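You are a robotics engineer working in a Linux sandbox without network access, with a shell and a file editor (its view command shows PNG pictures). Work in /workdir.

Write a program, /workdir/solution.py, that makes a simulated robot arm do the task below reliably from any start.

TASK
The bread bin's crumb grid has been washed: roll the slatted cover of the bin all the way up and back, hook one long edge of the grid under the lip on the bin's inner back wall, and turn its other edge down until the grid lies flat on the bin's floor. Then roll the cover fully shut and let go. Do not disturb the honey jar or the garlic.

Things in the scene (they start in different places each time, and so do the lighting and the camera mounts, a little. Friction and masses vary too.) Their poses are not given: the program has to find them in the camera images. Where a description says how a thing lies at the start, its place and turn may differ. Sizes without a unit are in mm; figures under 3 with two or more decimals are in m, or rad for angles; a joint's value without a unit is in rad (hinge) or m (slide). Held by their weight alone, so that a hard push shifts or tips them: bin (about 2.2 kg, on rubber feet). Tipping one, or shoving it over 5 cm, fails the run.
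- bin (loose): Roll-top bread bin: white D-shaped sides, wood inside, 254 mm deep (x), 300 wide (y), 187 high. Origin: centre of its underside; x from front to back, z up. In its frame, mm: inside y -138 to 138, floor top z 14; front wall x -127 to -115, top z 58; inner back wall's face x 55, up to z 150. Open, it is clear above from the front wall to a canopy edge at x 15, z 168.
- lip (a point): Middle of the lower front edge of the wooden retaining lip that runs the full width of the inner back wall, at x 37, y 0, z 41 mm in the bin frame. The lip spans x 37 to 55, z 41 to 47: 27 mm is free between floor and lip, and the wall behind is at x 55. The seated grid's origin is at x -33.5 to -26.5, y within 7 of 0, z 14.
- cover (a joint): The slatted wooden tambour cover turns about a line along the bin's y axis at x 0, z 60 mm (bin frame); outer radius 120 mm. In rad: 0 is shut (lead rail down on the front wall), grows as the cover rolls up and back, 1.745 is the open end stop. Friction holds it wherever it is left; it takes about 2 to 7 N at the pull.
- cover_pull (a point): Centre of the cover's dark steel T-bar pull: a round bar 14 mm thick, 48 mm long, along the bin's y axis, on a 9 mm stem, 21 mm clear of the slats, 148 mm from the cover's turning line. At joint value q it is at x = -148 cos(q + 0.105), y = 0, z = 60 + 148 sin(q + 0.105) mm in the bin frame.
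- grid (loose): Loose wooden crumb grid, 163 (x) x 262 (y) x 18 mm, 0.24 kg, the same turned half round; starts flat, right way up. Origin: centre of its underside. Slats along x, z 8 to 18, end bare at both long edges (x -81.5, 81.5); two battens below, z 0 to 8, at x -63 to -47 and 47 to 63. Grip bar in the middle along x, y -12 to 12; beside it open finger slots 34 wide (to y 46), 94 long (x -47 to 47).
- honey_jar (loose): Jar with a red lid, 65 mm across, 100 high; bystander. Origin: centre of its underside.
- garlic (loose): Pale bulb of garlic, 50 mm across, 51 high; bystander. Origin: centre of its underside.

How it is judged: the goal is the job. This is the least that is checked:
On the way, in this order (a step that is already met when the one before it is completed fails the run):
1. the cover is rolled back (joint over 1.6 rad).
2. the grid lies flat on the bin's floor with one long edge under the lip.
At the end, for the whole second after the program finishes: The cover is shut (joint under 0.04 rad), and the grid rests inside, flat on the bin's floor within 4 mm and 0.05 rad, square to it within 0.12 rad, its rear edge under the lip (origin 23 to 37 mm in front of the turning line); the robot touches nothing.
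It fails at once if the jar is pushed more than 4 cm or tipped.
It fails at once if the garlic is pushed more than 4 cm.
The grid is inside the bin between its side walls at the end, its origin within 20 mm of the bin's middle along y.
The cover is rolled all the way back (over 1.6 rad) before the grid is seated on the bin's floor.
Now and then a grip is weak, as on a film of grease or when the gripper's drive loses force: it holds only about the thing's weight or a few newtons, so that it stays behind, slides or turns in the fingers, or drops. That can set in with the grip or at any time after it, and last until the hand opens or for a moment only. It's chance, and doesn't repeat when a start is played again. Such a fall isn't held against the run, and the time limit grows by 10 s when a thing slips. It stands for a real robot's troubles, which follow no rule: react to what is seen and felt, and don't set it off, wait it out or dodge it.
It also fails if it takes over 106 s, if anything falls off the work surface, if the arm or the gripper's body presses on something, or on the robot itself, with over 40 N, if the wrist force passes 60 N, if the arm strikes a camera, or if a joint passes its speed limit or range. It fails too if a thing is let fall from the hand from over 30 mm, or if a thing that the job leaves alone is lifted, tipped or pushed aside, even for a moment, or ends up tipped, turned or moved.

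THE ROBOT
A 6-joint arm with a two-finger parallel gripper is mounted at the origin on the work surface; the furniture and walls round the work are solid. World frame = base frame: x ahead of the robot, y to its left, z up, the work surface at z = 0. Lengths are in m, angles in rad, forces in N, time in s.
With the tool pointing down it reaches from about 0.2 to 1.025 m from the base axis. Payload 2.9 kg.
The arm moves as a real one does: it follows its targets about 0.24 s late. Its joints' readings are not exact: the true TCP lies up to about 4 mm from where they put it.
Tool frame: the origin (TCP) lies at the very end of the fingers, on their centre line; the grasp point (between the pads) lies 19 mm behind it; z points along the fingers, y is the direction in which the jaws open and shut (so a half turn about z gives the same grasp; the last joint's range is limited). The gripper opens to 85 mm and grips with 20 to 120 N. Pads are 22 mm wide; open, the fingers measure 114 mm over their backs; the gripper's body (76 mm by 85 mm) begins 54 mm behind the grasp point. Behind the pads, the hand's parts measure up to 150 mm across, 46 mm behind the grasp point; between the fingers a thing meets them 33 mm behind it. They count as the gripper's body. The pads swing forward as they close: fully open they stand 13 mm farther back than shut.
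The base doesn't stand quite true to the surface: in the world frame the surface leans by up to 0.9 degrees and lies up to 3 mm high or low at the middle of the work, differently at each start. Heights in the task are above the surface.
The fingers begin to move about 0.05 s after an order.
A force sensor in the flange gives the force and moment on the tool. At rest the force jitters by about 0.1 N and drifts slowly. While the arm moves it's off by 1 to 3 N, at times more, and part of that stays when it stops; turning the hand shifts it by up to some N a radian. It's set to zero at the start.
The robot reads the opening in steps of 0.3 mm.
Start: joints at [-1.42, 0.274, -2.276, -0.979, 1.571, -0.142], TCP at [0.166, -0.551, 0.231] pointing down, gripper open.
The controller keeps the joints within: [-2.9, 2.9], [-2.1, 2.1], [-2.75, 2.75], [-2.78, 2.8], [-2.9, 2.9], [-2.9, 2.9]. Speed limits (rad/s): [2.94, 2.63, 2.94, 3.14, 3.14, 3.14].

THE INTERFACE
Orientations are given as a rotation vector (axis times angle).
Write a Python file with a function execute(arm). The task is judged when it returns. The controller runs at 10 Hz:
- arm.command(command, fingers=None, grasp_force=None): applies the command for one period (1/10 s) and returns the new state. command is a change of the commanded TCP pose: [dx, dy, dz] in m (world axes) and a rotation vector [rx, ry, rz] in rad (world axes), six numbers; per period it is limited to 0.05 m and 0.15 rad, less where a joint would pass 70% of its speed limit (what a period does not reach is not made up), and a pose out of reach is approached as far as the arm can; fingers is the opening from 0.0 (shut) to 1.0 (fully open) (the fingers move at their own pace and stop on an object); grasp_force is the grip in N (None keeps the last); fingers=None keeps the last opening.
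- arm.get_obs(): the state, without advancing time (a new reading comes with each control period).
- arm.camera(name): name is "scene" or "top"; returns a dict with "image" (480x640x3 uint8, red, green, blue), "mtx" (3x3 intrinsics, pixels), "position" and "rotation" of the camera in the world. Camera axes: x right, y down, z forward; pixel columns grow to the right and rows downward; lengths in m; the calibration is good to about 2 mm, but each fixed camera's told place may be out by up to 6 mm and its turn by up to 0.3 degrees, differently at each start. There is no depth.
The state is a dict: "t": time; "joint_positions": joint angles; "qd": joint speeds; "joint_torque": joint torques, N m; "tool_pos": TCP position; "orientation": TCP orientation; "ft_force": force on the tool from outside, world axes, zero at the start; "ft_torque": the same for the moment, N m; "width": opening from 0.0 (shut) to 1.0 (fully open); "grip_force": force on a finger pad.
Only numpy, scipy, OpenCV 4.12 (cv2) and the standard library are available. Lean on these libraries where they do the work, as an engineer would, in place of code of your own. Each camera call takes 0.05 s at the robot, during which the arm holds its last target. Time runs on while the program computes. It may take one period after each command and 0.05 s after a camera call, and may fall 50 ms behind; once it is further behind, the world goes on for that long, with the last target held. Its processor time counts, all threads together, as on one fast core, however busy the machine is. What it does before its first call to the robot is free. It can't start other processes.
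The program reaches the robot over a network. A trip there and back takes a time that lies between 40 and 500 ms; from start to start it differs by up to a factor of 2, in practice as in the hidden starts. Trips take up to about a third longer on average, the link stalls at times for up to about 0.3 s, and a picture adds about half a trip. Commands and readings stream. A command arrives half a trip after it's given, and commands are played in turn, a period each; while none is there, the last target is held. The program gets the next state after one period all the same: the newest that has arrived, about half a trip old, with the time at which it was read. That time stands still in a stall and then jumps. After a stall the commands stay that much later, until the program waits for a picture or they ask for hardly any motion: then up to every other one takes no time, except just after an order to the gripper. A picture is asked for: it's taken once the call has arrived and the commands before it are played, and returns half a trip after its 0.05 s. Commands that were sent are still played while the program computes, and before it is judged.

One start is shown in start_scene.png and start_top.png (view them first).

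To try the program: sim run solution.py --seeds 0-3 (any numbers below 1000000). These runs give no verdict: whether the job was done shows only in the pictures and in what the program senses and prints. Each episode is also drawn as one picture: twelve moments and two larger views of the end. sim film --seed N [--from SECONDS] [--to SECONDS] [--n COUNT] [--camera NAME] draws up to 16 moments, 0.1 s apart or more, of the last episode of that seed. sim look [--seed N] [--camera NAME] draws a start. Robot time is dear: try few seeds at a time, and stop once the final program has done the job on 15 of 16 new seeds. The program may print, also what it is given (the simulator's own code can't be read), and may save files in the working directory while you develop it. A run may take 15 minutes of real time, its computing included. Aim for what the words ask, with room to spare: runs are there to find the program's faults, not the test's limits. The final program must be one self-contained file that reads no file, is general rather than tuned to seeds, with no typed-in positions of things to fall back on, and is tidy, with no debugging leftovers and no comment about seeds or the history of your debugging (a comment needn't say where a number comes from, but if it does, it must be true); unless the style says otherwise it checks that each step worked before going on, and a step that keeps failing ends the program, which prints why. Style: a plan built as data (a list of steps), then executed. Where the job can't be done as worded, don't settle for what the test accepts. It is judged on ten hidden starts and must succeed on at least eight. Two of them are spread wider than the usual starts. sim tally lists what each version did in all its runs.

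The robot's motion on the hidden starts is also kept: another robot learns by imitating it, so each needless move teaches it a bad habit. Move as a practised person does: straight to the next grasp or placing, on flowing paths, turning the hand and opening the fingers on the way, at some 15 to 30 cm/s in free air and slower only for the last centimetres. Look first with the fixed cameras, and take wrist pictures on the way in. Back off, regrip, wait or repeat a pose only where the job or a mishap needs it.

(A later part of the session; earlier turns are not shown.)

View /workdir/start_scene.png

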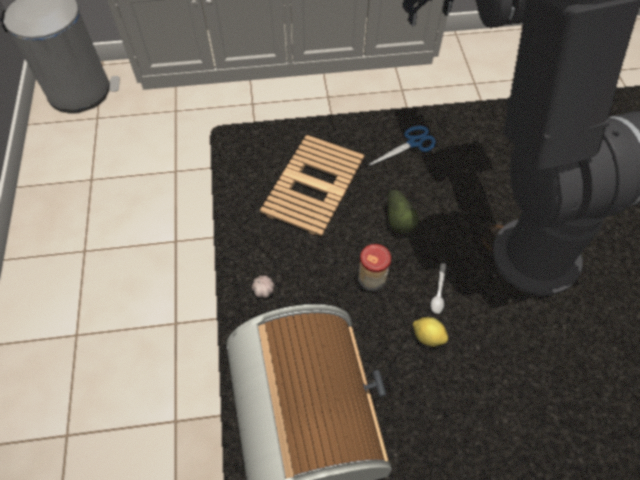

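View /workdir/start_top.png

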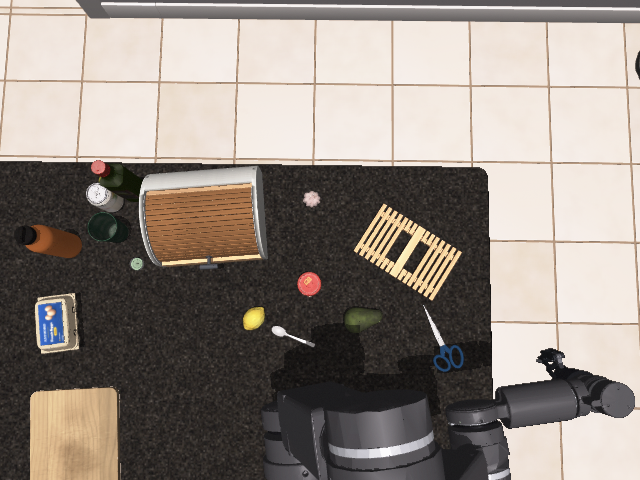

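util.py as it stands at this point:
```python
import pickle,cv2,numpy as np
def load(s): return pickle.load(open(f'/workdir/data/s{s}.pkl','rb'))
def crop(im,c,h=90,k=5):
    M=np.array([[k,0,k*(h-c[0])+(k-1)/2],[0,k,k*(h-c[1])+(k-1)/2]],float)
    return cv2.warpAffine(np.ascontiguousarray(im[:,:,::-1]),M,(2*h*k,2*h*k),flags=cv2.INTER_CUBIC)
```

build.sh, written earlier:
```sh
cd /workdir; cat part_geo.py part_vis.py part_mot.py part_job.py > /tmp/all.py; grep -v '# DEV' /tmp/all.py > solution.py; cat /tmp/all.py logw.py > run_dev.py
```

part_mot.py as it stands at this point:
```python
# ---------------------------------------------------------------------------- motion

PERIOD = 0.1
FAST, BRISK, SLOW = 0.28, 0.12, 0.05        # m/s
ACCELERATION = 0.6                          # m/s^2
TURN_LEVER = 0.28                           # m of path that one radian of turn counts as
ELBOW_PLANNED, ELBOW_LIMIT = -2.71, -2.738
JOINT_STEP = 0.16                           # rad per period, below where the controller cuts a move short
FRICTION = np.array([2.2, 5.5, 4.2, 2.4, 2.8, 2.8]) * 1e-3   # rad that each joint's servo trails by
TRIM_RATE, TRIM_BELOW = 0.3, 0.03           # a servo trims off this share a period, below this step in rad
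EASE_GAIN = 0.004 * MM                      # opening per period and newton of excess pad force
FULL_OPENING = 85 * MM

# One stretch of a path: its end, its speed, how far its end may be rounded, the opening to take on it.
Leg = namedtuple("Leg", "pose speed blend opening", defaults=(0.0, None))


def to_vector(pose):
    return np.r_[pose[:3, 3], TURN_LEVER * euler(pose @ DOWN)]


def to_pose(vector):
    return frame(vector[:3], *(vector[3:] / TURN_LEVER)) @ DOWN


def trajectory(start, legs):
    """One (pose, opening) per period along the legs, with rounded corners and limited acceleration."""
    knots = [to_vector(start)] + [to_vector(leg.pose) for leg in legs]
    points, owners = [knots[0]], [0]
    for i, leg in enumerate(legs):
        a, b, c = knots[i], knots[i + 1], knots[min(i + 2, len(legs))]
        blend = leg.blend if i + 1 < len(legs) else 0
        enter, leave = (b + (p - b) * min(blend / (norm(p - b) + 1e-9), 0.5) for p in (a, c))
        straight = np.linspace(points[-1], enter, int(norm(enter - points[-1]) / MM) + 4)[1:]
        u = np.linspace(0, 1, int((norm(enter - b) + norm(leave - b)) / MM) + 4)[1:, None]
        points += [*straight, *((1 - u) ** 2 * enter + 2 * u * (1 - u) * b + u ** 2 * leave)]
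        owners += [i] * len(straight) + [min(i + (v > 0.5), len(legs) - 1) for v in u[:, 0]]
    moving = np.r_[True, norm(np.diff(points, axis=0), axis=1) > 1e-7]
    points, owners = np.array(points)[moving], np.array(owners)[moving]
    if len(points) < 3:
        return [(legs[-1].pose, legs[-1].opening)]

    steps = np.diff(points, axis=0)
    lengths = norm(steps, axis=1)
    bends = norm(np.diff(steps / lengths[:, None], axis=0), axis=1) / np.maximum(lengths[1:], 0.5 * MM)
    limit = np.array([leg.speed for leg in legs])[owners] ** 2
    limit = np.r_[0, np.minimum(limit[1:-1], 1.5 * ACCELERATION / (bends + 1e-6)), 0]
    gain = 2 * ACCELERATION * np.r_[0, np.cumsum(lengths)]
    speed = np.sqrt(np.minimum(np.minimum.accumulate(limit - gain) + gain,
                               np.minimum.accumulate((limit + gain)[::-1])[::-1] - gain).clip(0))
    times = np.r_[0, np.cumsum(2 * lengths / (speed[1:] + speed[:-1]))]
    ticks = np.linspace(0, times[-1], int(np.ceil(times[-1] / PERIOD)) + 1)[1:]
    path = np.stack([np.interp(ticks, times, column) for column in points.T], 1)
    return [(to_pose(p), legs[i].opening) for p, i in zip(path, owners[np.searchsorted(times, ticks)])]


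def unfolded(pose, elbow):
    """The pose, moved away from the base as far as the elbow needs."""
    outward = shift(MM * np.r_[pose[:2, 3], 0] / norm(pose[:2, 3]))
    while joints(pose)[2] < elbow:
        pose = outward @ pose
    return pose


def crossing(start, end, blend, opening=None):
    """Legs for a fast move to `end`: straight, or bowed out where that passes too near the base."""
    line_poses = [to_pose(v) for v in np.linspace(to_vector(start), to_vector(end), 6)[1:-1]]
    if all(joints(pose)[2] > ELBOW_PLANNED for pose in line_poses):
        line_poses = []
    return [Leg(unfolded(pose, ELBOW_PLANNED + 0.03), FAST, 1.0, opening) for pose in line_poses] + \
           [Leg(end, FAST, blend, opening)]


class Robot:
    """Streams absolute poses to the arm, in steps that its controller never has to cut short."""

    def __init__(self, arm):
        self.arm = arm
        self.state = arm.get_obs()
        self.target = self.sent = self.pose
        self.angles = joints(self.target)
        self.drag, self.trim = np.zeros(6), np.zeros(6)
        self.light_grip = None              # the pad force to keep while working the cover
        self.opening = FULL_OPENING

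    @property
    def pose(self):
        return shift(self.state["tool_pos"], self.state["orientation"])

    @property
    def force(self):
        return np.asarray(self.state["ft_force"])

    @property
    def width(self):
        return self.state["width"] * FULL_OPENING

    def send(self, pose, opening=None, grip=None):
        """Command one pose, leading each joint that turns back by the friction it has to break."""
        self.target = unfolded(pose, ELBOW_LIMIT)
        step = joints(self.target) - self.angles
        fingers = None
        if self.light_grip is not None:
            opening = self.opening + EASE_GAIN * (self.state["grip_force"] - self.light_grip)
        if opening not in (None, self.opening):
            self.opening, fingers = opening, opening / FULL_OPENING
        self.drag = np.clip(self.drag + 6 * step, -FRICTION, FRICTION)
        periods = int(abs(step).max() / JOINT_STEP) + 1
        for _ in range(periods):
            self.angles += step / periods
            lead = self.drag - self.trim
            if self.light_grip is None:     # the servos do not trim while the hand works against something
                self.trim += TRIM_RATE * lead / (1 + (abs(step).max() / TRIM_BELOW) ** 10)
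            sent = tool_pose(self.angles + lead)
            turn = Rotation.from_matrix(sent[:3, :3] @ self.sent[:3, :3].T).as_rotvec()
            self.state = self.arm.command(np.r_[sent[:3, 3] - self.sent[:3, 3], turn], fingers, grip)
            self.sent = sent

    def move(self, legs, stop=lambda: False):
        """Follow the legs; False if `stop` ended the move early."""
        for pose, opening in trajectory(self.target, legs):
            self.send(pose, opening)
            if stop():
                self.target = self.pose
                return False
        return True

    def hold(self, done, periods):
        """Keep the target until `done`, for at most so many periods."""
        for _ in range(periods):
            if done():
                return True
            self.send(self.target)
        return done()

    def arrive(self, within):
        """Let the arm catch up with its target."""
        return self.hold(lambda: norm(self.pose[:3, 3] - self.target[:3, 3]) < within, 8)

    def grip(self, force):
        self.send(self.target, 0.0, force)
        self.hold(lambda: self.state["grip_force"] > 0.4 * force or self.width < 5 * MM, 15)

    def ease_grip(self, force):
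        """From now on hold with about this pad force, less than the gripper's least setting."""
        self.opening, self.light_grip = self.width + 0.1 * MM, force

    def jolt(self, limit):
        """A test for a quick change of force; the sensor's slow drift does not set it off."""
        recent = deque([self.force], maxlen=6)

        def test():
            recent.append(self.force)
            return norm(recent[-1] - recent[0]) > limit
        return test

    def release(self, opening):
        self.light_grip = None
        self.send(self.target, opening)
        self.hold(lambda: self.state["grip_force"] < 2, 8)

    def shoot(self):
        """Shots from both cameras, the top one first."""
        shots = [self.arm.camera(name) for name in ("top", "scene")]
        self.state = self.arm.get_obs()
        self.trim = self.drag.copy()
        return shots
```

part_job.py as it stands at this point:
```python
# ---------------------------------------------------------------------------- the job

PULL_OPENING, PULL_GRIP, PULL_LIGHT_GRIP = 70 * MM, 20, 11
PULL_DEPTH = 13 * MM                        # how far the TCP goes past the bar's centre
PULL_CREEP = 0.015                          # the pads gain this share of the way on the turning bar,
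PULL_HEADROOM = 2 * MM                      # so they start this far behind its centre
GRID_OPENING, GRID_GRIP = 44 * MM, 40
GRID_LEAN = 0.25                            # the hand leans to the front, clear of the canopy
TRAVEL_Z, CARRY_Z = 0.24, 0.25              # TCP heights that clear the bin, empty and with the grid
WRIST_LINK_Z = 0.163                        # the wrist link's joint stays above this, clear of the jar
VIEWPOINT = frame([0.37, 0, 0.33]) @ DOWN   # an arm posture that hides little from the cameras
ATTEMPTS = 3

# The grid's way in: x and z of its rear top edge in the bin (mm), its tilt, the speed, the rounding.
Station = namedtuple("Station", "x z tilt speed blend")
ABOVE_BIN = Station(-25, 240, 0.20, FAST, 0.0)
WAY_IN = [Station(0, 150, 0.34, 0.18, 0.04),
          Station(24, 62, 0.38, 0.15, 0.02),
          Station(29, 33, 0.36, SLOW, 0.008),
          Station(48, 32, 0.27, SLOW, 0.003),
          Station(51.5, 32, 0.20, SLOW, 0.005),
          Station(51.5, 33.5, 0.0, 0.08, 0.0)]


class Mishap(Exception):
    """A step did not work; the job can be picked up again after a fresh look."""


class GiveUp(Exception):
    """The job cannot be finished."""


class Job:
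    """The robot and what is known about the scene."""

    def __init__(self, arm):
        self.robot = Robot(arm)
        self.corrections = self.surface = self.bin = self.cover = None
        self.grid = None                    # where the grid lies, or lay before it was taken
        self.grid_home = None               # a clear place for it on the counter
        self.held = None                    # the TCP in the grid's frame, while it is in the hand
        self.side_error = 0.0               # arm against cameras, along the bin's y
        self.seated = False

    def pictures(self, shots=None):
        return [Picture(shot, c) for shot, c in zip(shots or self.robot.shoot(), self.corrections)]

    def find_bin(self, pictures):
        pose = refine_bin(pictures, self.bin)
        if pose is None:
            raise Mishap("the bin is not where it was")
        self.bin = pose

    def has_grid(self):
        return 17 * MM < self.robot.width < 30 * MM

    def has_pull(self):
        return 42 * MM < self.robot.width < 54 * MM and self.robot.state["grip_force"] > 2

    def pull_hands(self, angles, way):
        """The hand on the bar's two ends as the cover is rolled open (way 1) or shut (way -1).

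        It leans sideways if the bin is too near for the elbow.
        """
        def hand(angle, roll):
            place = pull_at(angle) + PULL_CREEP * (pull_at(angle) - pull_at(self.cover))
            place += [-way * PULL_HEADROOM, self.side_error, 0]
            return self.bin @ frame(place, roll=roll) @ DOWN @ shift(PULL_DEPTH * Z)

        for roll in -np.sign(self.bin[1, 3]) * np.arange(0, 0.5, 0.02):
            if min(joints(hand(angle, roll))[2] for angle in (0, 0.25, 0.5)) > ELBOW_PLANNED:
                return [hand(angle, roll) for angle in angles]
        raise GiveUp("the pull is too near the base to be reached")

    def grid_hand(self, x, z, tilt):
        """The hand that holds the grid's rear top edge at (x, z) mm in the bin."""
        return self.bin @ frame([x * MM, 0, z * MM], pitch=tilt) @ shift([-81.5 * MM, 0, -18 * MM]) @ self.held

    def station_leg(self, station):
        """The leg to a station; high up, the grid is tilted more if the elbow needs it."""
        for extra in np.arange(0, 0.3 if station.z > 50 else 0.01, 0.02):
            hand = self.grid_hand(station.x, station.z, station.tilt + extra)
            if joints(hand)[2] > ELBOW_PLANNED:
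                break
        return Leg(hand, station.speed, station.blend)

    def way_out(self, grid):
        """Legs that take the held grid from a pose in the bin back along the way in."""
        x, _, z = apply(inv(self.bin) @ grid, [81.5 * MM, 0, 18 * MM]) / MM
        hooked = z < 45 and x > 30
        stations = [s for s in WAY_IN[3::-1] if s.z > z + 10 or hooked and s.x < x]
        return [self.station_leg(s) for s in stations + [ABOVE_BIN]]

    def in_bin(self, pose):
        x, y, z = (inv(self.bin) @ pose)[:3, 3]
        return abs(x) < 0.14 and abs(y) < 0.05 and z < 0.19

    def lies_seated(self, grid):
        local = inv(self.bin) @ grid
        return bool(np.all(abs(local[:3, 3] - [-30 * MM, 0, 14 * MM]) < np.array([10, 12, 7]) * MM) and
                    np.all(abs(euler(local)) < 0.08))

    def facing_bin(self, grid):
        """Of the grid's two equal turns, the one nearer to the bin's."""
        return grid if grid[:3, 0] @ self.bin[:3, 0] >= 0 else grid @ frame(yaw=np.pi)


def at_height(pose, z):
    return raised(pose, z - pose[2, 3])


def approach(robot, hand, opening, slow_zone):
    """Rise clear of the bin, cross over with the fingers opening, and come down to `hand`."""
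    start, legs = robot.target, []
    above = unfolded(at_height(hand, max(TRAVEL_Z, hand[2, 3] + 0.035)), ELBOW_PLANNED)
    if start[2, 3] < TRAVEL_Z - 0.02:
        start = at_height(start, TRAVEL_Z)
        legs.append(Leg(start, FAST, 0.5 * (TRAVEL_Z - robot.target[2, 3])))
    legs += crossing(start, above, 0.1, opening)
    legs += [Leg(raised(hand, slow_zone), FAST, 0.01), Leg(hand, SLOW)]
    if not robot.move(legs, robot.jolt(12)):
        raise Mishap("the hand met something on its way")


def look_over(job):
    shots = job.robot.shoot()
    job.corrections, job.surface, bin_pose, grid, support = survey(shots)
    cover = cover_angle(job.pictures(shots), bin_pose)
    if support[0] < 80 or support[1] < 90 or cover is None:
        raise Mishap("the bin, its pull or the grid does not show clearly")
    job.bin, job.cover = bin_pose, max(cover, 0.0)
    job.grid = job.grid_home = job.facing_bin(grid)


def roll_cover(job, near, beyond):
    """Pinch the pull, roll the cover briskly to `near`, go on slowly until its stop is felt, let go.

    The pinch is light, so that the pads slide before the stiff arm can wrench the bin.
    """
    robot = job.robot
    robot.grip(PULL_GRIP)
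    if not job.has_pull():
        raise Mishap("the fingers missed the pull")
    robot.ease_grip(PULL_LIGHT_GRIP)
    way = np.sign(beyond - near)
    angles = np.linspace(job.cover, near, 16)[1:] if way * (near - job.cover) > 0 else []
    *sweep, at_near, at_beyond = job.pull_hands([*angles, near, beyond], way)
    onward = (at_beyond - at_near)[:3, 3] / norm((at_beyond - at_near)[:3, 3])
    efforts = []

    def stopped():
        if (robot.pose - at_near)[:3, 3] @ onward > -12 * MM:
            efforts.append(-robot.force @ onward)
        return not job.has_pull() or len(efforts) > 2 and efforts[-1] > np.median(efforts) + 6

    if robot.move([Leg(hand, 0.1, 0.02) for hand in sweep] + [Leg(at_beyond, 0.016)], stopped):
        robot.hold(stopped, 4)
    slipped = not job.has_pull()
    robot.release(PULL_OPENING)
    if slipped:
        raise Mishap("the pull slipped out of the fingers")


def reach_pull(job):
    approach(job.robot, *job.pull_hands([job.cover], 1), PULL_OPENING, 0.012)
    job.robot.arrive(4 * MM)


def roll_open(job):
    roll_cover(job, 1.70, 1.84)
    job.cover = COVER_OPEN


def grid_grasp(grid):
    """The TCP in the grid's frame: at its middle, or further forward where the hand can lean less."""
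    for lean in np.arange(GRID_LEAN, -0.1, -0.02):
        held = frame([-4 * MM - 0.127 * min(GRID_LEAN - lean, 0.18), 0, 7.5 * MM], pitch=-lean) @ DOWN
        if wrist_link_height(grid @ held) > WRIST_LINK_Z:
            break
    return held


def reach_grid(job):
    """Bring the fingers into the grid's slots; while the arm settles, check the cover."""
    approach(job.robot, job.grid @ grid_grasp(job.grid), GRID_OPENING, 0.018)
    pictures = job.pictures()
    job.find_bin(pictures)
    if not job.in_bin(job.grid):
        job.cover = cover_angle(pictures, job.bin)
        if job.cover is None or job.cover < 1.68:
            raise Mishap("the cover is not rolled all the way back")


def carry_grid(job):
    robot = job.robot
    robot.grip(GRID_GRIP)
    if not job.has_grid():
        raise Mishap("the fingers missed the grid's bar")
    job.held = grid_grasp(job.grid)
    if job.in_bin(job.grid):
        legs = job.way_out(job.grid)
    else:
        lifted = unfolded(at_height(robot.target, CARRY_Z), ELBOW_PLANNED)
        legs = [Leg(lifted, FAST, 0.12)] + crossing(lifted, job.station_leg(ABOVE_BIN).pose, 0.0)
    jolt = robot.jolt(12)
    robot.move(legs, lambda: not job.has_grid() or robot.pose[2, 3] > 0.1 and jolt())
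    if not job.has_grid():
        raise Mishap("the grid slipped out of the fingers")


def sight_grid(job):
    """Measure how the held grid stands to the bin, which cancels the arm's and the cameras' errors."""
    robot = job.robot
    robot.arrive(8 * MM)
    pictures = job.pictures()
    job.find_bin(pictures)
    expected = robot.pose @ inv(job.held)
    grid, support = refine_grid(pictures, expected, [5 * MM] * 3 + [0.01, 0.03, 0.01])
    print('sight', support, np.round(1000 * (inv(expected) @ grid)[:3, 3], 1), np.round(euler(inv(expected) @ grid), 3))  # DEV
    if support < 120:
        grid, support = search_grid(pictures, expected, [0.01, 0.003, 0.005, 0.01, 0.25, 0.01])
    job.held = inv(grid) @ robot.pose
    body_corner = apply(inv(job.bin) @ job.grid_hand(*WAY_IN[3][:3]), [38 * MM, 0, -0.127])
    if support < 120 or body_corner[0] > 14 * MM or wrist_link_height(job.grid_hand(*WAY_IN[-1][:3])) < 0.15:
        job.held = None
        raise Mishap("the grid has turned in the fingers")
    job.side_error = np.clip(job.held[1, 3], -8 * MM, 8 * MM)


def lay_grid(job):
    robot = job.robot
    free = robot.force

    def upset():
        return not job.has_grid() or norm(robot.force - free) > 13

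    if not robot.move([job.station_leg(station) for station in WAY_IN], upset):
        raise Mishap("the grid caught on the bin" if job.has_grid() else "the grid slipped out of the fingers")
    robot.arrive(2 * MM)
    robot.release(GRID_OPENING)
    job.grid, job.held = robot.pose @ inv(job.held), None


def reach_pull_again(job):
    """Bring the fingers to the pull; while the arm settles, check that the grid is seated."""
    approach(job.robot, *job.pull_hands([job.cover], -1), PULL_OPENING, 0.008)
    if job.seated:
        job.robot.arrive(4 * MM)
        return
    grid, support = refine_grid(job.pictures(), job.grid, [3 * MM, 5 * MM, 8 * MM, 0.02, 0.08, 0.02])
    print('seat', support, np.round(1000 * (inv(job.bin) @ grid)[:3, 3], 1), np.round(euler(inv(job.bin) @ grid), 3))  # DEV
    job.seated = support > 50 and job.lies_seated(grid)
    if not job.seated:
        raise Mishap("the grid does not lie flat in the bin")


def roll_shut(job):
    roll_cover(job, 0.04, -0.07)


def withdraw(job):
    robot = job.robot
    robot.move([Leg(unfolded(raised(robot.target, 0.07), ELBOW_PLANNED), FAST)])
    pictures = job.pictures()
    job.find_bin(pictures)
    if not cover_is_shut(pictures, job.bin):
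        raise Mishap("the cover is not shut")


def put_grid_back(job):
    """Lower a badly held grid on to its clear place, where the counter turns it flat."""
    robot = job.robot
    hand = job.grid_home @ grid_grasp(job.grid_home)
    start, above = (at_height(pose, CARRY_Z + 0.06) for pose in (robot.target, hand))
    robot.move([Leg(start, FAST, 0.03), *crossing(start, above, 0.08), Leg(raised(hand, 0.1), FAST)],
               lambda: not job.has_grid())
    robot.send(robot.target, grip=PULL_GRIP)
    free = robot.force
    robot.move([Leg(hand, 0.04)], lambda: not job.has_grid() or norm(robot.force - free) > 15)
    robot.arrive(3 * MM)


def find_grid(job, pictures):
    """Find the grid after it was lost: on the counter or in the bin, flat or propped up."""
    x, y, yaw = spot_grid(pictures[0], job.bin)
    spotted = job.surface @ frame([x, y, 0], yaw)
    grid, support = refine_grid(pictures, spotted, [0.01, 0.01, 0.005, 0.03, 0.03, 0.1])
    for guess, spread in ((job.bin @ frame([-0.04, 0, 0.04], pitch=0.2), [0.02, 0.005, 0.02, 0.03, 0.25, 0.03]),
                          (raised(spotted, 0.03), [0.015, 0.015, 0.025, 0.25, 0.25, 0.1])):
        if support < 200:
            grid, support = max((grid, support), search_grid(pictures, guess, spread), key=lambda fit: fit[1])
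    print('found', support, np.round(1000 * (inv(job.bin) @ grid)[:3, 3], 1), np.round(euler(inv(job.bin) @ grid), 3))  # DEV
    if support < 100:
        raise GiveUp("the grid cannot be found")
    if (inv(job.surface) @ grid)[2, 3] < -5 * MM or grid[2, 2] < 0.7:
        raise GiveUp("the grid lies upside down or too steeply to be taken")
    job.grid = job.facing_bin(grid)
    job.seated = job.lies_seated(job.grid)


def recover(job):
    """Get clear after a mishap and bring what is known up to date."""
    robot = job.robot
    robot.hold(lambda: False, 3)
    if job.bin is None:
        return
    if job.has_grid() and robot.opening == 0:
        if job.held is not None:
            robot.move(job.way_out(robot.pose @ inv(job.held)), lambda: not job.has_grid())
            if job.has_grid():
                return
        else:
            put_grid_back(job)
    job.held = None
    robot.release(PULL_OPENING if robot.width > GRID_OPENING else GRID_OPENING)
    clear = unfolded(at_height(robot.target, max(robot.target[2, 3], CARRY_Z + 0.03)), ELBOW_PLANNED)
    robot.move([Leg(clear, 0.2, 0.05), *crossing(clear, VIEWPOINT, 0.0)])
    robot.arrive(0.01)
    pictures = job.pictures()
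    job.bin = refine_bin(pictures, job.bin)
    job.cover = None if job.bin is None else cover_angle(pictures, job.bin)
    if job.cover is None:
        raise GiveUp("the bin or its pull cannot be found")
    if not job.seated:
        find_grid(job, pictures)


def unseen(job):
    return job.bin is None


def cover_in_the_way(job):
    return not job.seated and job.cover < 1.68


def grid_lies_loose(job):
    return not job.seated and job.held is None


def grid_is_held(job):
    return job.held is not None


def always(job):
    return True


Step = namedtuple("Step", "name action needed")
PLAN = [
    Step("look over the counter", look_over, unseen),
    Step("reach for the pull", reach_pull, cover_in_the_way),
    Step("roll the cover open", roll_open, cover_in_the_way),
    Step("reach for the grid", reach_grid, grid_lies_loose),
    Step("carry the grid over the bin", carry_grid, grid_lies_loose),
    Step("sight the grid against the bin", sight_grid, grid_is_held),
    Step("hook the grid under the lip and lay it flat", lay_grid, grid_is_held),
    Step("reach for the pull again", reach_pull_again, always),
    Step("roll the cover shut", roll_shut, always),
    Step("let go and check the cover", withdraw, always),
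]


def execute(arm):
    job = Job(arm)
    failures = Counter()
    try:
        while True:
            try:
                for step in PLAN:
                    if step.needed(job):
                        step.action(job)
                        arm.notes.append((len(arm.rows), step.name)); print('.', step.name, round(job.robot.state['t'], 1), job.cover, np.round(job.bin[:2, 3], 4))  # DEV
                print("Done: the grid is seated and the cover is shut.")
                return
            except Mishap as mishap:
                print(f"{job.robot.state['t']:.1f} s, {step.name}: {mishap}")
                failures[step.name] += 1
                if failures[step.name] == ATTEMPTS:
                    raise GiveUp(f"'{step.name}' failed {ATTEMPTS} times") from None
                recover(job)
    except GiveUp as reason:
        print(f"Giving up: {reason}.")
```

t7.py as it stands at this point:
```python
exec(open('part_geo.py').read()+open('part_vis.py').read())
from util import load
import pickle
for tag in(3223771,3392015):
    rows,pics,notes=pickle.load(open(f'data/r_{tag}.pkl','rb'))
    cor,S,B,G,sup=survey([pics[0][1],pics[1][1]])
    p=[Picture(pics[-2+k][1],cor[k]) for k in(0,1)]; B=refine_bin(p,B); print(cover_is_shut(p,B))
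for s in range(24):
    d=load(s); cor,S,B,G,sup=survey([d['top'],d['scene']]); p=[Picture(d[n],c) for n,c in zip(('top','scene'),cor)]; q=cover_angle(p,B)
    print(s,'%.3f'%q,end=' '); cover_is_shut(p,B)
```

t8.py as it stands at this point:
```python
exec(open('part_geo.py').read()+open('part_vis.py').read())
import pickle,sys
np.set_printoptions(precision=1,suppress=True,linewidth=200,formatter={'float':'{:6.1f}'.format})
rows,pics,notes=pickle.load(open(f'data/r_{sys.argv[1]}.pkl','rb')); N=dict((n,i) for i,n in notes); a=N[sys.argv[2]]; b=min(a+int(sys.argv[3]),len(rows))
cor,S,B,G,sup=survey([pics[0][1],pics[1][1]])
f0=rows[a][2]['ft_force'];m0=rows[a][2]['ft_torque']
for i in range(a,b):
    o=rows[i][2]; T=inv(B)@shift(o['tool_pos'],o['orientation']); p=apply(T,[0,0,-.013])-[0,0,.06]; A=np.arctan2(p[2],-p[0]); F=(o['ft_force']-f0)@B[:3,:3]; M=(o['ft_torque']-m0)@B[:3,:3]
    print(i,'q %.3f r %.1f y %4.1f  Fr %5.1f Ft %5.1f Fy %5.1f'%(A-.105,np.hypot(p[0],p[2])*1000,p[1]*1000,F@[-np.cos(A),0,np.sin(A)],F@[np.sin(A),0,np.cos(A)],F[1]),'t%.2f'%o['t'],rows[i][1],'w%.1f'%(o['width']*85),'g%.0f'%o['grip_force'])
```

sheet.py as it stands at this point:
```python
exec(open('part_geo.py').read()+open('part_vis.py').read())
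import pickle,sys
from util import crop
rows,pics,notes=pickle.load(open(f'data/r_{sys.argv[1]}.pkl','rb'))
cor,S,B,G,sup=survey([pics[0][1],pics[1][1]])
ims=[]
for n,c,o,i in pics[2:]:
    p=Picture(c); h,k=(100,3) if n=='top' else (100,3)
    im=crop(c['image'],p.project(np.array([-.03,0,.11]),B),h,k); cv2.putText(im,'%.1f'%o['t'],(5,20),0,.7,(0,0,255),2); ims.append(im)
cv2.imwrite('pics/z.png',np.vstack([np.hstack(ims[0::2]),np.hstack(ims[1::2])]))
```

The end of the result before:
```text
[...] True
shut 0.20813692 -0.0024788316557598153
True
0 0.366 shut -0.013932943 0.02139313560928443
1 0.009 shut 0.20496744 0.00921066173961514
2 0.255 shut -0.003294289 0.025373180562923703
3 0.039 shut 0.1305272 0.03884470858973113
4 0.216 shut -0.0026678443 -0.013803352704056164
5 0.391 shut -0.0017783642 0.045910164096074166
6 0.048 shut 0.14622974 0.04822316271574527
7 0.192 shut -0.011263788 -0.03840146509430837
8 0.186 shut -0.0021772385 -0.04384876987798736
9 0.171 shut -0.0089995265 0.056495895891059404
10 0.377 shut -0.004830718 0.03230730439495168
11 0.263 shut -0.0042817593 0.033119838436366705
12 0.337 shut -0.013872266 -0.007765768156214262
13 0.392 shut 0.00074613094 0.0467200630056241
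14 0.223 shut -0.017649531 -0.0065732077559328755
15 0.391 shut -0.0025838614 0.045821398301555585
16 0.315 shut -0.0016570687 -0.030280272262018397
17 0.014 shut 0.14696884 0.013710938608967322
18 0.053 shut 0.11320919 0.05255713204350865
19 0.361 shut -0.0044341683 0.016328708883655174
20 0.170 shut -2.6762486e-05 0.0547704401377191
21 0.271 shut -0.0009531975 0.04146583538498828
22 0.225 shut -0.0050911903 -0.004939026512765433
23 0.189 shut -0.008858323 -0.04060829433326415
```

```bash
cd /workdir; python3 - <<'E'
s=open('part_mot.py').read()
s=s.replace("                self.target = self.pose\n                return False","                return False")
s=s.replace('''    def hold(''','''    def give_way(self):
        """Drop the part of the motion that the arm had not yet made when it met something."""
        self.target = self.pose

    def hold(''')
open('part_mot.py','w').write(s)
s=open('part_job.py').read()
s=s.replace('''jolt(12)):
        raise Mishap("the hand met''','''jolt(12)):
        robot.give_way()
        raise Mishap("the hand met''')
s=s.replace('''    slipped = not job.has_pull()
''','''    slipped = not job.has_pull()
    robot.give_way()
''')
s=s.replace('''    robot.move(legs, lambda: not job.has_grid() or robot.pose[2, 3] > 0.1 and jolt())
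    if not job.has_grid():
        raise Mishap("the grid slipped out of the fingers")
''','''    if robot.move(legs, lambda: not job.has_grid() or jolt() and robot.pose[2, 3] > 0.1):
        return
    job.held = None
    if not job.has_grid():
        raise Mishap("the grid slipped out of the fingers")
    robot.give_way()
    raise Mishap("the grid met something on its way")
''')
s=s.replace('''upset):
        raise''','''upset):
        robot.give_way()
        raise''')
s=s.replace("    robot.hold(lambda: False, 3)\n","")
a=s.index("    clear = unfolded("); b=s.index("    robot.arrive(0.01)")
s=s[:a]+'''    clear = unfolded(at_height(robot.target, max(robot.target[2, 3], TRAVEL_Z)), ELBOW_PLANNED)
    if job.cover is not None and norm((clear - job.grid)[:2, 3]) < 0.08 and not job.in_bin(job.grid):
        robot.move([Leg(clear, FAST)])
        grid, support = refine_grid(job.pictures(), job.grid, [0.01, 0.01, 0.003, 0.02, 0.02, 0.1])
        print('stayed', support)  # DEV
        if support > 150:
            job.grid = grid
            return
    robot.move([Leg(clear, FAST, 0.03), *crossing(clear, VIEWPOINT, 0.0)])
'''+s[b:]
open('part_job.py','w').write(s)
E
sh build.sh; time sim run run_dev.py --seeds 2,4,8,9,14,15 | grep -v -e '\. look' -e '\. sight' -e '\. carry' -e drawn
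```

```text
seed 2: ran (37.79 s, 0.53 s of it while the program computed)
  peaks (forces smoothed over 0.04 s; joint_speed as a share of its limit): {'wrist_N': 32.62, 'joint_speed': 0.45}
  printed:
    . reach for the pull 5.7 0.25537318056292374 [0.5    0.2462]
    . roll the cover open 9.3 1.745 [0.5    0.2462]
    . reach for the grid 13.5 1.74306032558413 [0.5021 0.2483]
    14.6 s, carry the grid over the bin: the grid slipped out of the fingers
    stayed 245
    . reach for the grid 18.5 1.7431921039618323 [0.5021 0.2483]
    sight 164 [ 1.2  1.9 -6.8] [0.003 0.104 0.007]
    . hook the grid under the lip and lay it flat 27.4 1.7431921039618323 [0.5021 0.2482]
    seat 127 [-31.    1.2  14.1] [0.001 0.004 0.009]
    . reach for the pull again 30.2 1.7431921039618323 [0.5021 0.2482]
    . roll the cover shut 35.0 1.7431921039618323 [0.5021 0.2482]
    shut 0.1529566 -0.002640593588866505
    . let go and check the cover 36.4 1.7431921039618323 [0.5013 0.2497]
    Done: the grid is seated and the cover is shut.
    TAG 3042865
seed 4: ran (33.34 s, 0.19 s of it while the program computed)
  peaks (forces smoothed over 0.04 s; joint_speed as a share of its limit): {'wrist_N': 36.29, 'joint_speed': 0.45}
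  printed:
    . reach for the pull 5.6 0.21619664729594382 [0.5248 0.2157]
    . roll the cover open 9.6 1.745 [0.5248 0.2157]
    . reach for the grid 14.2 1.7389597979428482 [0.5247 0.2164]
    sight 197 [-1.7 -0.1 -2.2] [ 0.004 -0.004 -0.009]
    . hook the grid under the lip and lay it flat 23.4 1.7389597979428482 [0.5247 0.2165]
    seat 108 [-30.8   1.1  16.5] [-0.001 -0.01   0.011]
    . reach for the pull again 26.0 1.7389597979428482 [0.5247 0.2165]
    . roll the cover shut 30.6 1.7389597979428482 [0.5247 0.2165]
    shut 0.16717756 0.0021906668704898273
    . let go and check the cover 32.0 1.7389597979428482 [0.524  0.2175]
    Done: the grid is seated and the cover is shut.
    TAG 3363095
seed 8: stopped at 31.34 s: the force at the wrist passed 60 N (31.34 s, 1.36 s of it while the program computed)
  peaks (forces smoothed over 0.04 s; joint_speed as a share of its limit): {'wrist_N': 64.12, 'joint_speed': 0.51}
  printed:
    . reach for the pull 5.6 0.18615123012201268 [0.4891 0.2658]
    . roll the cover open 9.1 1.745 [0.4891 0.2658]
    . reach for the grid 13.3 1.736226097790462 [0.4923 0.2627]
    sight 202 [ 0.  -1.7 -3.4] [ 0.003 -0.013 -0.006]
    . hook the grid under the lip and lay it flat 22.0 1.736226097790462 [0.4923 0.2628]
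    seat 76 [-30.   -0.6  16.9] [-0.002 -0.09   0.018]
    24.6 s, reach for the pull again: the grid does not lie flat in the bin
    found 158 [-77.1   0.1  15.5] [-0.004 -0.022  0.012]
    TAG 3046811
seed 9: ran (30.99 s, 0.28 s of it while the program computed)
  peaks (forces smoothed over 0.04 s; joint_speed as a share of its limit): {'wrist_N': 30.31, 'joint_speed': 0.48}
  printed:
    . reach for the pull 4.0 0.17149589589105946 [ 0.5248 -0.3283]
    . roll the cover open 7.7 1.745 [ 0.5248 -0.3283]
    . reach for the grid 12.2 1.7385653997114352 [ 0.5241 -0.3271]
    sight 178 [-1.9  5.5 -1.6] [ 0.009 -0.009 -0.   ]
    . hook the grid under the lip and lay it flat 21.3 1.7385653997114352 [ 0.524  -0.3271]
    seat 88 [-31.3  -2.3  10.3] [-0.002 -0.018 -0.01 ]
    . reach for the pull again 23.9 1.7385653997114352 [ 0.524  -0.3271]
    . roll the cover shut 28.4 1.7385653997114352 [ 0.524  -0.3271]
    shut 0.21328568 -0.00039954780719995194
    . let go and check the cover 29.6 1.7385653997114352 [ 0.5241 -0.3278]
    Done: the grid is seated and the cover is shut.
    TAG 3103745
seed 14: ran (32.17 s, 0.54 s of it while the program computed)
  peaks (forces smoothed over 0.04 s; joint_speed as a share of its limit): {'wrist_N': 44.23, 'joint_speed': 0.47}
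  printed:
    . reach for the pull 4.3 0.22342679224406717 [ 0.4971 -0.2052]
    . roll the cover open 8.1 1.745 [ 0.4971 -0.2052]
    . reach for the grid 12.7 1.7427242565441081 [ 0.4972 -0.2023]
    sight 134 [-4.5  6.8  0.5] [ 0.001  0.008 -0.001]
    . hook the grid under the lip and lay it flat 22.1 1.7427242565441081 [ 0.4972 -0.2022]
    seat 88 [-28.3  -1.9  12.3] [ 0.006 -0.012 -0.   ]
    . reach for the pull again 25.0 1.7427242565441081 [ 0.4972 -0.2022]
    . roll the cover shut 29.5 1.7427242565441081 [ 0.4972 -0.2022]
    shut 0.107456684 -0.00474028706486054
    . let go and check the cover 30.7 1.7427242565441081 [ 0.4974 -0.2024]
    Done: the grid is seated and the cover is shut.
    TAG 2884540
seed 15: ran (31.27 s, 0.42 s of it while the program computed)
  peaks (forces smoothed over 0.04 s; joint_speed as a share of its limit): {'wrist_N': 46.3, 'joint_speed': 0.46}
  printed:
    . reach for the pull 5.5 0.39082139830155566 [0.443  0.2604]
    . roll the cover open 8.9 1.745 [0.443  0.2604]
    . reach for the grid 12.8 1.7367701638702022 [0.4432 0.2596]
    sight 204 [ 0.5 -1.1 -0.3] [ 0.003 -0.007 -0.011]
    . hook the grid under the lip and lay it flat 21.6 1.7367701638702022 [0.4432 0.2597]
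    seat 84 [-30.5   0.2  15.3] [-0.001 -0.01   0.004]
    . reach for the pull again 24.4 1.7367701638702022 [0.4432 0.2597]
    . roll the cover shut 28.7 1.7367701638702022 [0.4432 0.2597]
    shut 0.18790859 0.008062277069167137
    . let go and check the cover 29.9 1.7367701638702022 [0.4422 0.2595]
    Done: the grid is seated and the cover is shut.
    TAG 2981466
6 run

real	1m51.296s
user	0m0.020s
sys	0m0.011s
```

```bash
cd /workdir; cat > pk.py <<'E'
import pickle,sys,numpy as np
for tag in sys.argv[1:]:
    rows,pics,notes=pickle.load(open(f'data/r_{tag}.pkl','rb')); F=np.array([r[2]['ft_force'] for r in rows]); g=np.array([r[2]['grip_force'] for r in rows]); a=0; out=[]
    for i,n in notes+[(len(rows),'end')]:
        if i>a+2:
            d=np.linalg.norm(F[a:i]-F[a],axis=1); out.append('%s %.0f@%.1f'%(n.split()[0][:4]+n.split()[-1][:4],d.max(),rows[a+d.argmax()][2]['t']))
        a=i
    print(tag,' | '.join(out))
E
python3 pk.py 3042865 3363095 3046811 3103745 2884540 2981466; python3 t8.py 2884540 "reach for the pull" 42 | awk 'NR%2'; python3 t8.py 2981466 "reach for the pull again" 46 | awk 'NR%2'
cat > t10.py <<'E'
exec(open('part_geo.py').read()+open('part_vis.py').read())
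import pickle,sys
from util import crop
out=[]
for tag in sys.argv[1:]:
    rows,pics,notes=pickle.load(open(f'data/r_{tag}.pkl','rb')); cor,S,B,G,sup=survey([pics[0][1],pics[1][1]])
    i0=[i for i,n in notes if n.startswith('hook')][0]; ks=[k for k,p in enumerate(pics) if p[3]>i0]
    for k in ks[:4 if tag==sys.argv[1] else 2:2]:
        out.append(np.vstack([crop(pics[k+j][1]['image'],Picture(pics[k+j][1]).project(np.array([-.04,0,.06]),B),80,3) for j in(0,1)]))
cv2.imwrite('pics/z.png',np.hstack(out))
E
python3 t10.py 3046811 3103745 2884540
```

View /workdir/pics/z.png

```text
3042865 reacpull 3@4.7 | rollopen 22@9.2 | reacgrid 4@12.3 | reacgrid 3@14.3 | carrbin 4@19.4 | sighbin 1@22.5 | hookflat 3@27.4 | reacagai 2@29.5 | rollshut 33@34.9 | letcove 1@35.7
3363095 reacpull 6@4.8 | rollopen 26@9.5 | reacgrid 4@13.4 | carrbin 12@14.6 | sighbin 1@18.4 | hookflat 3@23.4 | reacagai 2@25.4 | rollshut 37@30.5 | letcove 1@31.2
3046811 reacpull 11@4.8 | rollopen 15@7.9 | reacgrid 4@11.8 | carrbin 5@16.6 | sighbin 1@17.2 | hookflat 3@22.0 | endend 3@25.5
3103745 reacpull 5@2.9 | rollopen 27@7.6 | reacgrid 5@11.1 | carrbin 5@15.4 | sighbin 1@16.2 | hookflat 3@21.3 | reacagai 2@23.3 | rollshut 31@28.2 | letcove 2@29.0
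2884540 reacpull 2@3.3 | rollopen 24@8.0 | reacgrid 3@11.1 | carrbin 4@13.8 | sighbin 1@16.9 | hookflat 2@22.1 | reacagai 2@23.0 | rollshut 47@29.4 | letcove 2@30.1
2981466 reacpull 4@4.6 | rollopen 20@8.8 | reacgrid 3@11.7 | carrbin 6@13.1 | sighbin 1@16.8 | hookflat 2@21.6 | reacagai 1@22.6 | rollshut 41@28.6 | letcove 1@29.3
35 q 0.225 r 150.3 y  0.1  Fr   0.0 Ft   0.0 Fy   0.0 t4.42 0.0 w70.1 g0
37 q 0.224 r 150.1 y -0.2  Fr   1.5 Ft   2.0 Fy  -5.6 t4.62 None w58.3 g3
39 q 0.227 r 149.9 y -0.6  Fr   3.1 Ft   1.7 Fy  -1.6 t4.83 0.5605386401358412 w47.5 g21
41 q 0.227 r 149.9 y -0.5  Fr   3.3 Ft   1.4 Fy  -1.7 t5.03 0.561466751921842 w47.5 g21
43 q 0.241 r 150.5 y  1.2  Fr  -1.0 Ft  -5.5 Fy  -3.3 t5.22 0.5624006270702787 w47.8 g15
45 q 0.360 r 149.9 y  0.6  Fr   2.3 Ft  -5.9 Fy   3.4 t5.42 0.5626991086763133 w47.8 g13
47 q 0.492 r 149.6 y  0.1  Fr   3.7 Ft  -5.8 Fy   4.5 t5.62 0.5629066450946111 w47.8 g13
49 q 0.619 r 149.4 y -0.1  Fr   5.1 Ft  -5.1 Fy   3.9 t5.82 0.5630909965612949 w47.8 g13
51 q 0.757 r 149.3 y -0.3  Fr   4.1 Ft  -3.9 Fy   3.3 t6.03 0.5632550788374149 w48.0 g13
53 q 0.889 r 149.3 y -0.6  Fr   2.6 Ft  -4.0 Fy   1.9 t6.22 0.5633984064957316 w48.0 g12
55 q 1.023 r 149.4 y -0.9  Fr   5.1 Ft  -4.3 Fy   2.2 t6.42 0.5635235282238432 w48.0 g12
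57 q 1.162 r 150.6 y -1.2  Fr -16.3 Ft  -3.0 Fy  -0.4 t6.62 0.5636315822039973 w48.0 g12
59 q 1.306 r 151.6 y -2.4  Fr -12.3 Ft  -3.9 Fy   1.7 t6.83 0.563682980987569 w48.0 g11
61 q 1.439 r 151.5 y -2.8  Fr  -7.3 Ft  -3.7 Fy   2.9 t7.03 0.5637304088395825 w48.0 g12
63 q 1.569 r 152.0 y -3.1  Fr  -6.7 Ft  -3.1 Fy  -0.0 t7.22 0.5637780016421913 w48.0 g11
65 q 1.679 r 152.3 y -3.3  Fr  -5.4 Ft  -2.7 Fy  -2.5 t7.42 0.5638215993838793 w48.0 g12
67 q 1.729 r 152.5 y -3.3  Fr  -6.8 Ft  -3.4 Fy  -5.8 t7.62 0.5638745616533818 w48.0 g12
69 q 1.753 r 152.6 y -3.4  Fr   2.9 Ft -10.7 Fy  -4.1 t7.83 0.5639351832599843 w48.0 g12
71 q 1.776 r 153.9 y -3.7  Fr  14.0 Ft -19.5 Fy   0.5 t8.03 None w48.0 g12
73 q 1.785 r 154.0 y -3.1  Fr  -0.1 Ft  -0.4 Fy   0.1 t8.22 None w69.8 g0
75 q 1.769 r 156.7 y -5.0  Fr   0.1 Ft  -0.9 Fy  -0.3 t8.42 None w70.1 g0
223 q 1.752 r 148.6 y -0.8  Fr   0.0 Ft   0.0 Fy   0.0 t24.52 0.0 w70.1 g0
225 q 1.753 r 148.4 y -0.8  Fr  -0.5 Ft   0.3 Fy   0.0 t24.72 None w52.1 g0
227 q 1.754 r 148.7 y -0.6  Fr   2.3 Ft  -4.3 Fy   7.8 t24.92 0.5604953907671736 w47.5 g20
229 q 1.754 r 148.7 y -0.6  Fr   2.3 Ft  -4.4 Fy   7.9 t25.12 0.5613347631299836 w47.5 g20
231 q 1.703 r 148.7 y -0.5  Fr  -4.7 Ft   6.6 Fy   5.8 t25.32 0.5621839217059391 w47.8 g15
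233 q 1.581 r 148.5 y -0.9  Fr  -6.8 Ft   6.8 Fy   2.8 t25.52 0.5624832001068651 w47.8 g14
235 q 1.452 r 148.3 y -0.9  Fr  -4.6 Ft   6.7 Fy   1.3 t25.72 0.5627301626625821 w47.8 g13
237 q 1.322 r 148.1 y -1.0  Fr   0.2 Ft   5.8 Fy  -0.1 t25.92 0.5629455191822251 w47.8 g13
239 q 1.192 r 147.8 y -0.9  Fr   7.1 Ft   6.1 Fy  -3.4 t26.12 0.5631463064473857 w48.0 g13
241 q 1.061 r 147.6 y -1.0  Fr  -0.1 Ft   6.1 Fy  -5.0 t26.32 0.5633641779534596 w48.0 g13
243 q 0.927 r 147.2 y -1.0  Fr  15.8 Ft   5.4 Fy  -9.0 t26.52 0.563531547902576 w48.0 g13
245 q 0.789 r 146.6 y -1.1  Fr  12.0 Ft   5.0 Fy  -9.8 t26.72 0.5637676289992812 w48.0 g13
247 q 0.652 r 146.3 y -1.2  Fr  11.1 Ft   4.5 Fy  -9.6 t26.92 0.5639698264857941 w48.0 g13
249 q 0.516 r 146.1 y -1.3  Fr   9.7 Ft   4.2 Fy  -9.9 t27.12 0.5641416553391768 w48.0 g13
251 q 0.381 r 146.0 y -1.4  Fr   8.8 Ft   4.2 Fy -10.0 t27.32 0.5642856867565468 w48.0 g12
253 q 0.246 r 146.0 y -1.4  Fr   5.3 Ft   3.5 Fy  -8.8 t27.52 0.5644090948896889 w48.0 g12
255 q 0.113 r 146.2 y -1.6  Fr   0.9 Ft   2.4 Fy  -5.0 t27.72 0.5645095223082855 w48.0 g12
257 q 0.033 r 146.8 y -1.4  Fr  -8.3 Ft   2.2 Fy  -9.0 t27.92 0.564561859970197 w48.0 g12
259 q 0.009 r 147.0 y -1.1  Fr  -5.5 Ft   2.5 Fy  -9.6 t28.12 0.5646282948598782 w48.0 g12
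261 q -0.013 r 147.1 y -1.1  Fr  -3.9 Ft   2.2 Fy  -9.6 t28.32 0.5646983980753482 w48.0 g12
263 q -0.032 r 147.0 y -0.9  Fr   4.6 Ft  30.2 Fy -18.2 t28.52 0.5647601988862182 w48.0 g15
265 q -0.051 r 147.1 y -0.9  Fr  -0.0 Ft   0.7 Fy  -0.1 t28.72 None w51.6 g0
267 q -0.052 r 148.0 y -0.9  Fr  -0.0 Ft  -0.8 Fy  -0.3 t28.92 None w70.1 g0
```

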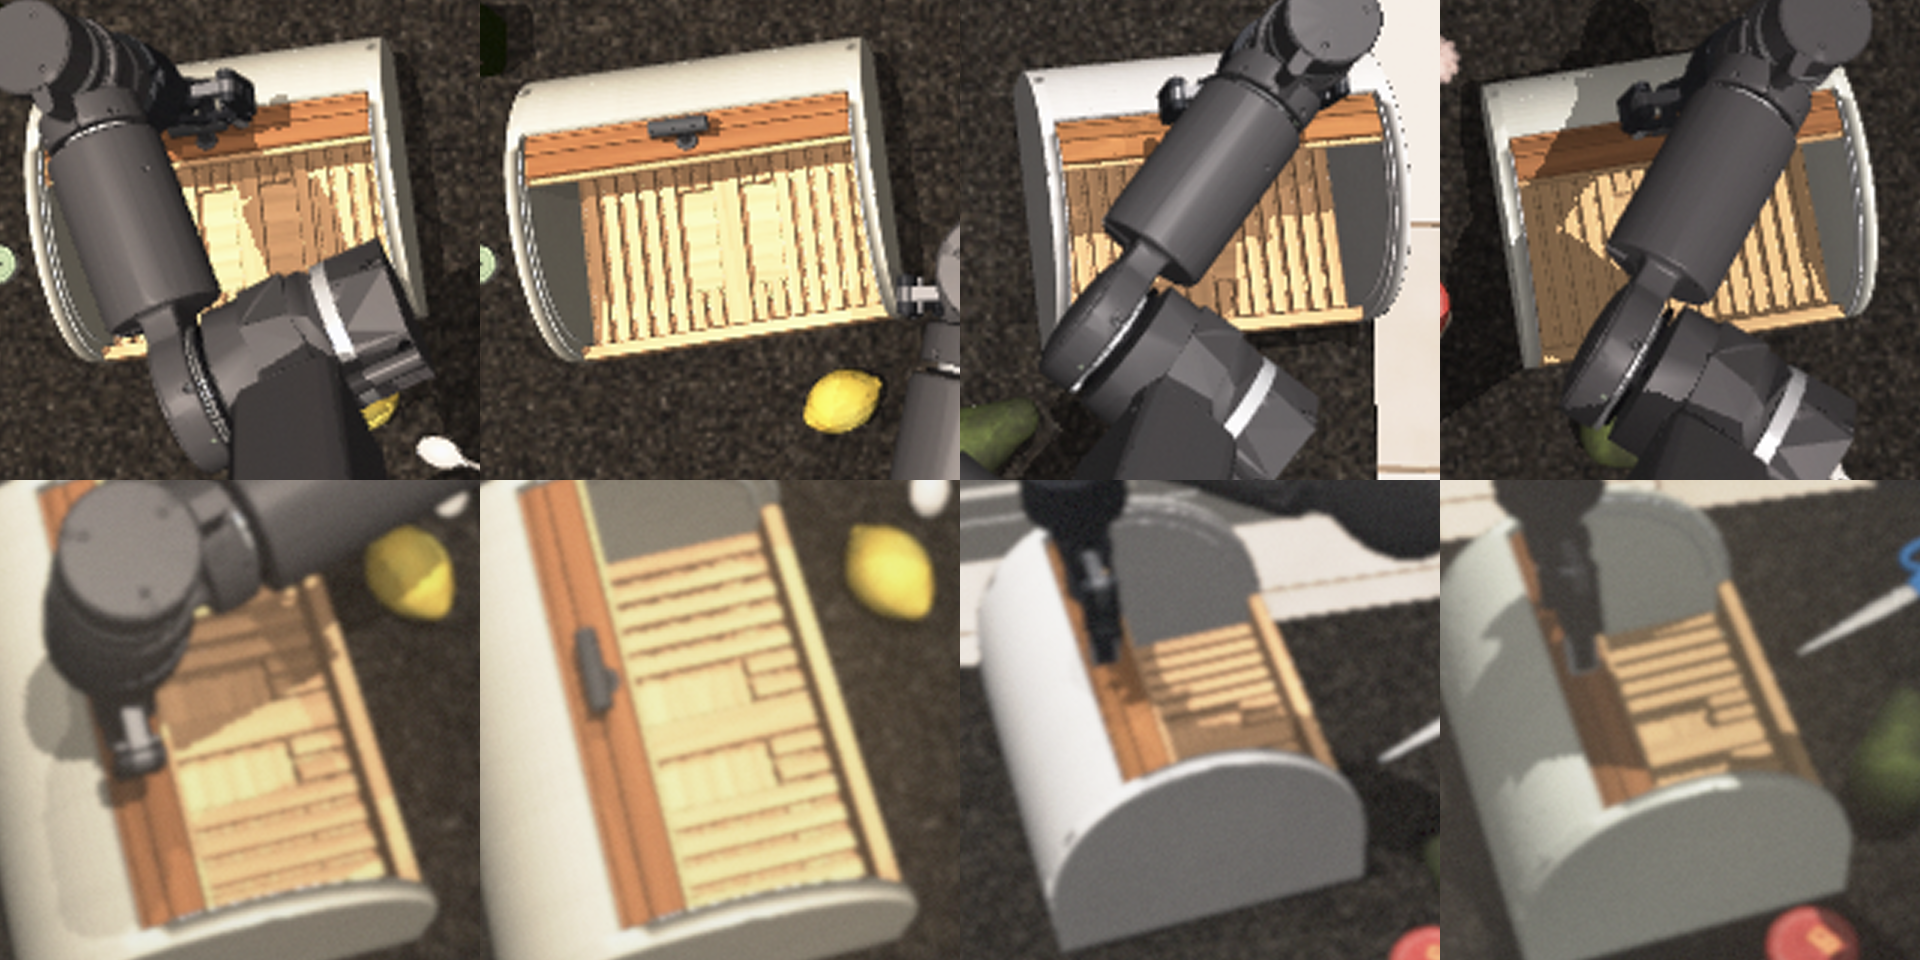

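```bash
cd /workdir; python3 - <<'E'
s=open('part_vis.py').read()
s+='''def grid_in_bin(x, z, tilt):
    """The grid's pose in the bin, with its rear top edge at (x, z) mm and its front raised by `tilt`."""
    return frame([x * MM, 0, z * MM], pitch=tilt) @ shift([-81.5 * MM, 0, -18 * MM])


def grid_resting_in_bin(pictures, bin_pose):
    """Try the few ways the grid can rest in the bin: its pose, the edge support, whether it is seated.

    Wood on wood shows too faintly for a free fit, so another way has to beat seated clearly.
    """
    ways = [(51.5, 32, 0.0), (52, 59, -0.2), (43, 57, 0.07)]          # seated; twice on top of the lip
    ways += [(x, 25, np.arctan2(45, x + 111)) for x in range(44, -40, -14)]     # leaning on the front wall
    fits = [max((refine(pictures, bin_pose @ shift(y * Y) @ grid_in_bin(*way), grid_edges,
                        [3 * MM, 3 * MM, 2 * MM, 0.005, 0.015, 0.01], (2, 1.5)) for y in (-4 * MM, 4 * MM)),
                key=lambda fit: fit[1]) for way in ways]
    print('ways', [f[1] for f in fits])  # DEV
    other = max(fits[1:], key=lambda fit: fit[1])
    return (*fits[0], True) if other[1] < fits[0][1] + 10 else (*other, False)


'''
open('part_vis.py','w').write(s)
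s=open('part_job.py').read()
s=s.replace("self.bin @ frame([x * MM, 0, z * MM], pitch=tilt) @ shift([-81.5 * MM, 0, -18 * MM]) @ self.held","self.bin @ grid_in_bin(x, z, tilt) @ self.held")
s=s.replace("70 * MM, 20, 11","70 * MM, 20, 9")
open('part_job.py','w').write(s)
s=open('part_mot.py').read()
s=s.replace("0.004 * MM ","0.006 * MM ").replace("self.width + 0.1 * MM","self.width + 0.15 * MM")
open('part_mot.py','w').write(s)
E
cat > stage.py <<'E'

def execute(arm):
    job=Job(arm); r=job.robot
    for st in PLAN[:6]: st.action(job)
    def views(name):
        arm.notes.append((len(arm.rows),name)); approach(r,*job.pull_hands([1.745],-1),PULL_OPENING,.008); job.pictures()
        r.move([Leg(raised(r.target,.07),FAST,.03),Leg(VIEWPOINT,FAST)]); r.arrive(.01); job.pictures()
    if job.bin[1,3]>0: legs=[job.station_leg(s) for s in WAY_IN[:2]]+[Leg(job.grid_hand(22,30,.36),SLOW)]
    else: legs=[job.station_leg(WAY_IN[0]),Leg(job.grid_hand(10,100,.15),.1,.02),Leg(job.grid_hand(42,61,.07),SLOW)]
    r.move(legs); r.arrive(.002); r.release(GRID_OPENING); views('staged')
E
sh build.sh; cat /tmp/all.py stage.py logw.py > run_exp.py; mkdir -p data/old; cp data/r_* data/old/; sim run run_exp.py --seeds 6,7 | grep -v drawn
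cat > t11.py <<'E'
exec(open('part_geo.py').read()+open('part_vis.py').read())
import pickle,sys,glob,time
cv2.setNumThreads(1)
for f in sorted(glob.glob('data/r_*')):
    rows,pics,notes=pickle.load(open(f,'rb')); cor,S,B,G,sup=survey([pics[0][1],pics[1][1]])
    i0=[(i,n) for i,n in notes if n[:4] in('hook','stag')][0]; ks=[k for k,p in enumerate(pics) if p[3]>i0[0]]
    for k in ks[:4 if i0[1]=='staged' or '3046811' in f else 2:2]:
        p=[Picture(pics[k+j][1],cor[j]) for j in(0,1)]; B=refine_bin([Picture(pics[ks[0]-2+j][1],cor[j]) for j in(0,1)],B); t=time.process_time()
        print(f[7:14],i0[1][:4],end=' '); g,n,se=grid_resting_in_bin(p,B); L=inv(B)@g; print('     ',se,(apply(L,[.0815,0,.018])*1000).round(1),euler(L).round(2),round(time.process_time()-t,2))
E
OMP_NUM_THREADS=1 python3 t11.py
```

```text
seed 6: ran (26.46 s, 0.17 s of it while the program computed)
  peaks (forces smoothed over 0.04 s; joint_speed as a share of its limit): {'wrist_N': 23.61, 'joint_speed': 0.45}
  printed:
    sight 196 [ 1.  -0.1 -1.6] [ 0.002 -0.005  0.004]
    TAG 3214757
seed 7: stopped at 4.58 s: the program stopped with an error, or used up its computing time (4.58 s, 0.26 s of it while the program computed)
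  peaks (forces smoothed over 0.04 s; joint_speed as a share of its limit): {'wrist_N': 7.78, 'joint_speed': 0.42}
  printed:
    Traceback (most recent call last):
      File "/workdir/run_exp.py", line 1017, in execute
        try: _execute(L)
             ~~~~~~~~^^^
      File "/workdir/run_exp.py", line 997, in execute
        for st in PLAN[:6]: st.action(job)
                            ~~~~~~~~~^^^^^
      File "/workdir/run_exp.py", line 770, in roll_open
        roll_cover(job, 1.70, 1.84)
        ~~~~~~~~~~^^^^^^^^^^^^^^^^^
      File "/workdir/run_exp.py", line 761, in roll_cover
        raise Mishap("the pull slipped out of the fingers")
    program.Mishap: the pull slipped out of the fingers
    TAG 3132800
2 run
2884540 hook ways [87, 62, 53, 31, 50, 41, 42, 35, 33]
      True [53.4 -1.7 30.5] [ 0. -0.  0.] 0.56
2981466 hook ways [87, 57, 44, 33, 44, 32, 35, 31, 26]
      True [50.8 -0.1 33.4] [-0.   -0.01  0.  ] 0.54
3042865 hook ways [127, 67, 68, 50, 51, 42, 47, 32, 40]
      True [50.5  1.2 31.7] [0. 0. 0.] 0.58
3046811 hook ways [59, 54, 38, 42, 45, 38, 36, 30, 26]
      True [50.9 -1.5 32. ] [-0. -0.  0.] 0.59
3046811 hook ways [167, 111, 91, 78, 77, 53, 71, 51, 49]
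      True [51.2 -0.1 33.9] [-0. -0.  0.] 0.57
3103745 hook ways [89, 59, 64, 43, 43, 40, 33, 41, 45]
      True [49.3 -0.9 30.7] [ 0.01 -0.01 -0.  ] 0.57
Traceback (most recent call last):
  File "/workdir/t11.py", line 6, in <module>
    i0=[(i,n) for i,n in notes if n[:4] in('hook','stag')][0]; ks=[k for k,p in enumerate(pics) if p[3]>i0[0]]
       ~~~~~~~~~~~~~~~~~~~~~~~~~~~~~~~~~~~~~~~~~~~~~~~~~~~^^^
IndexError: list index out of range
```

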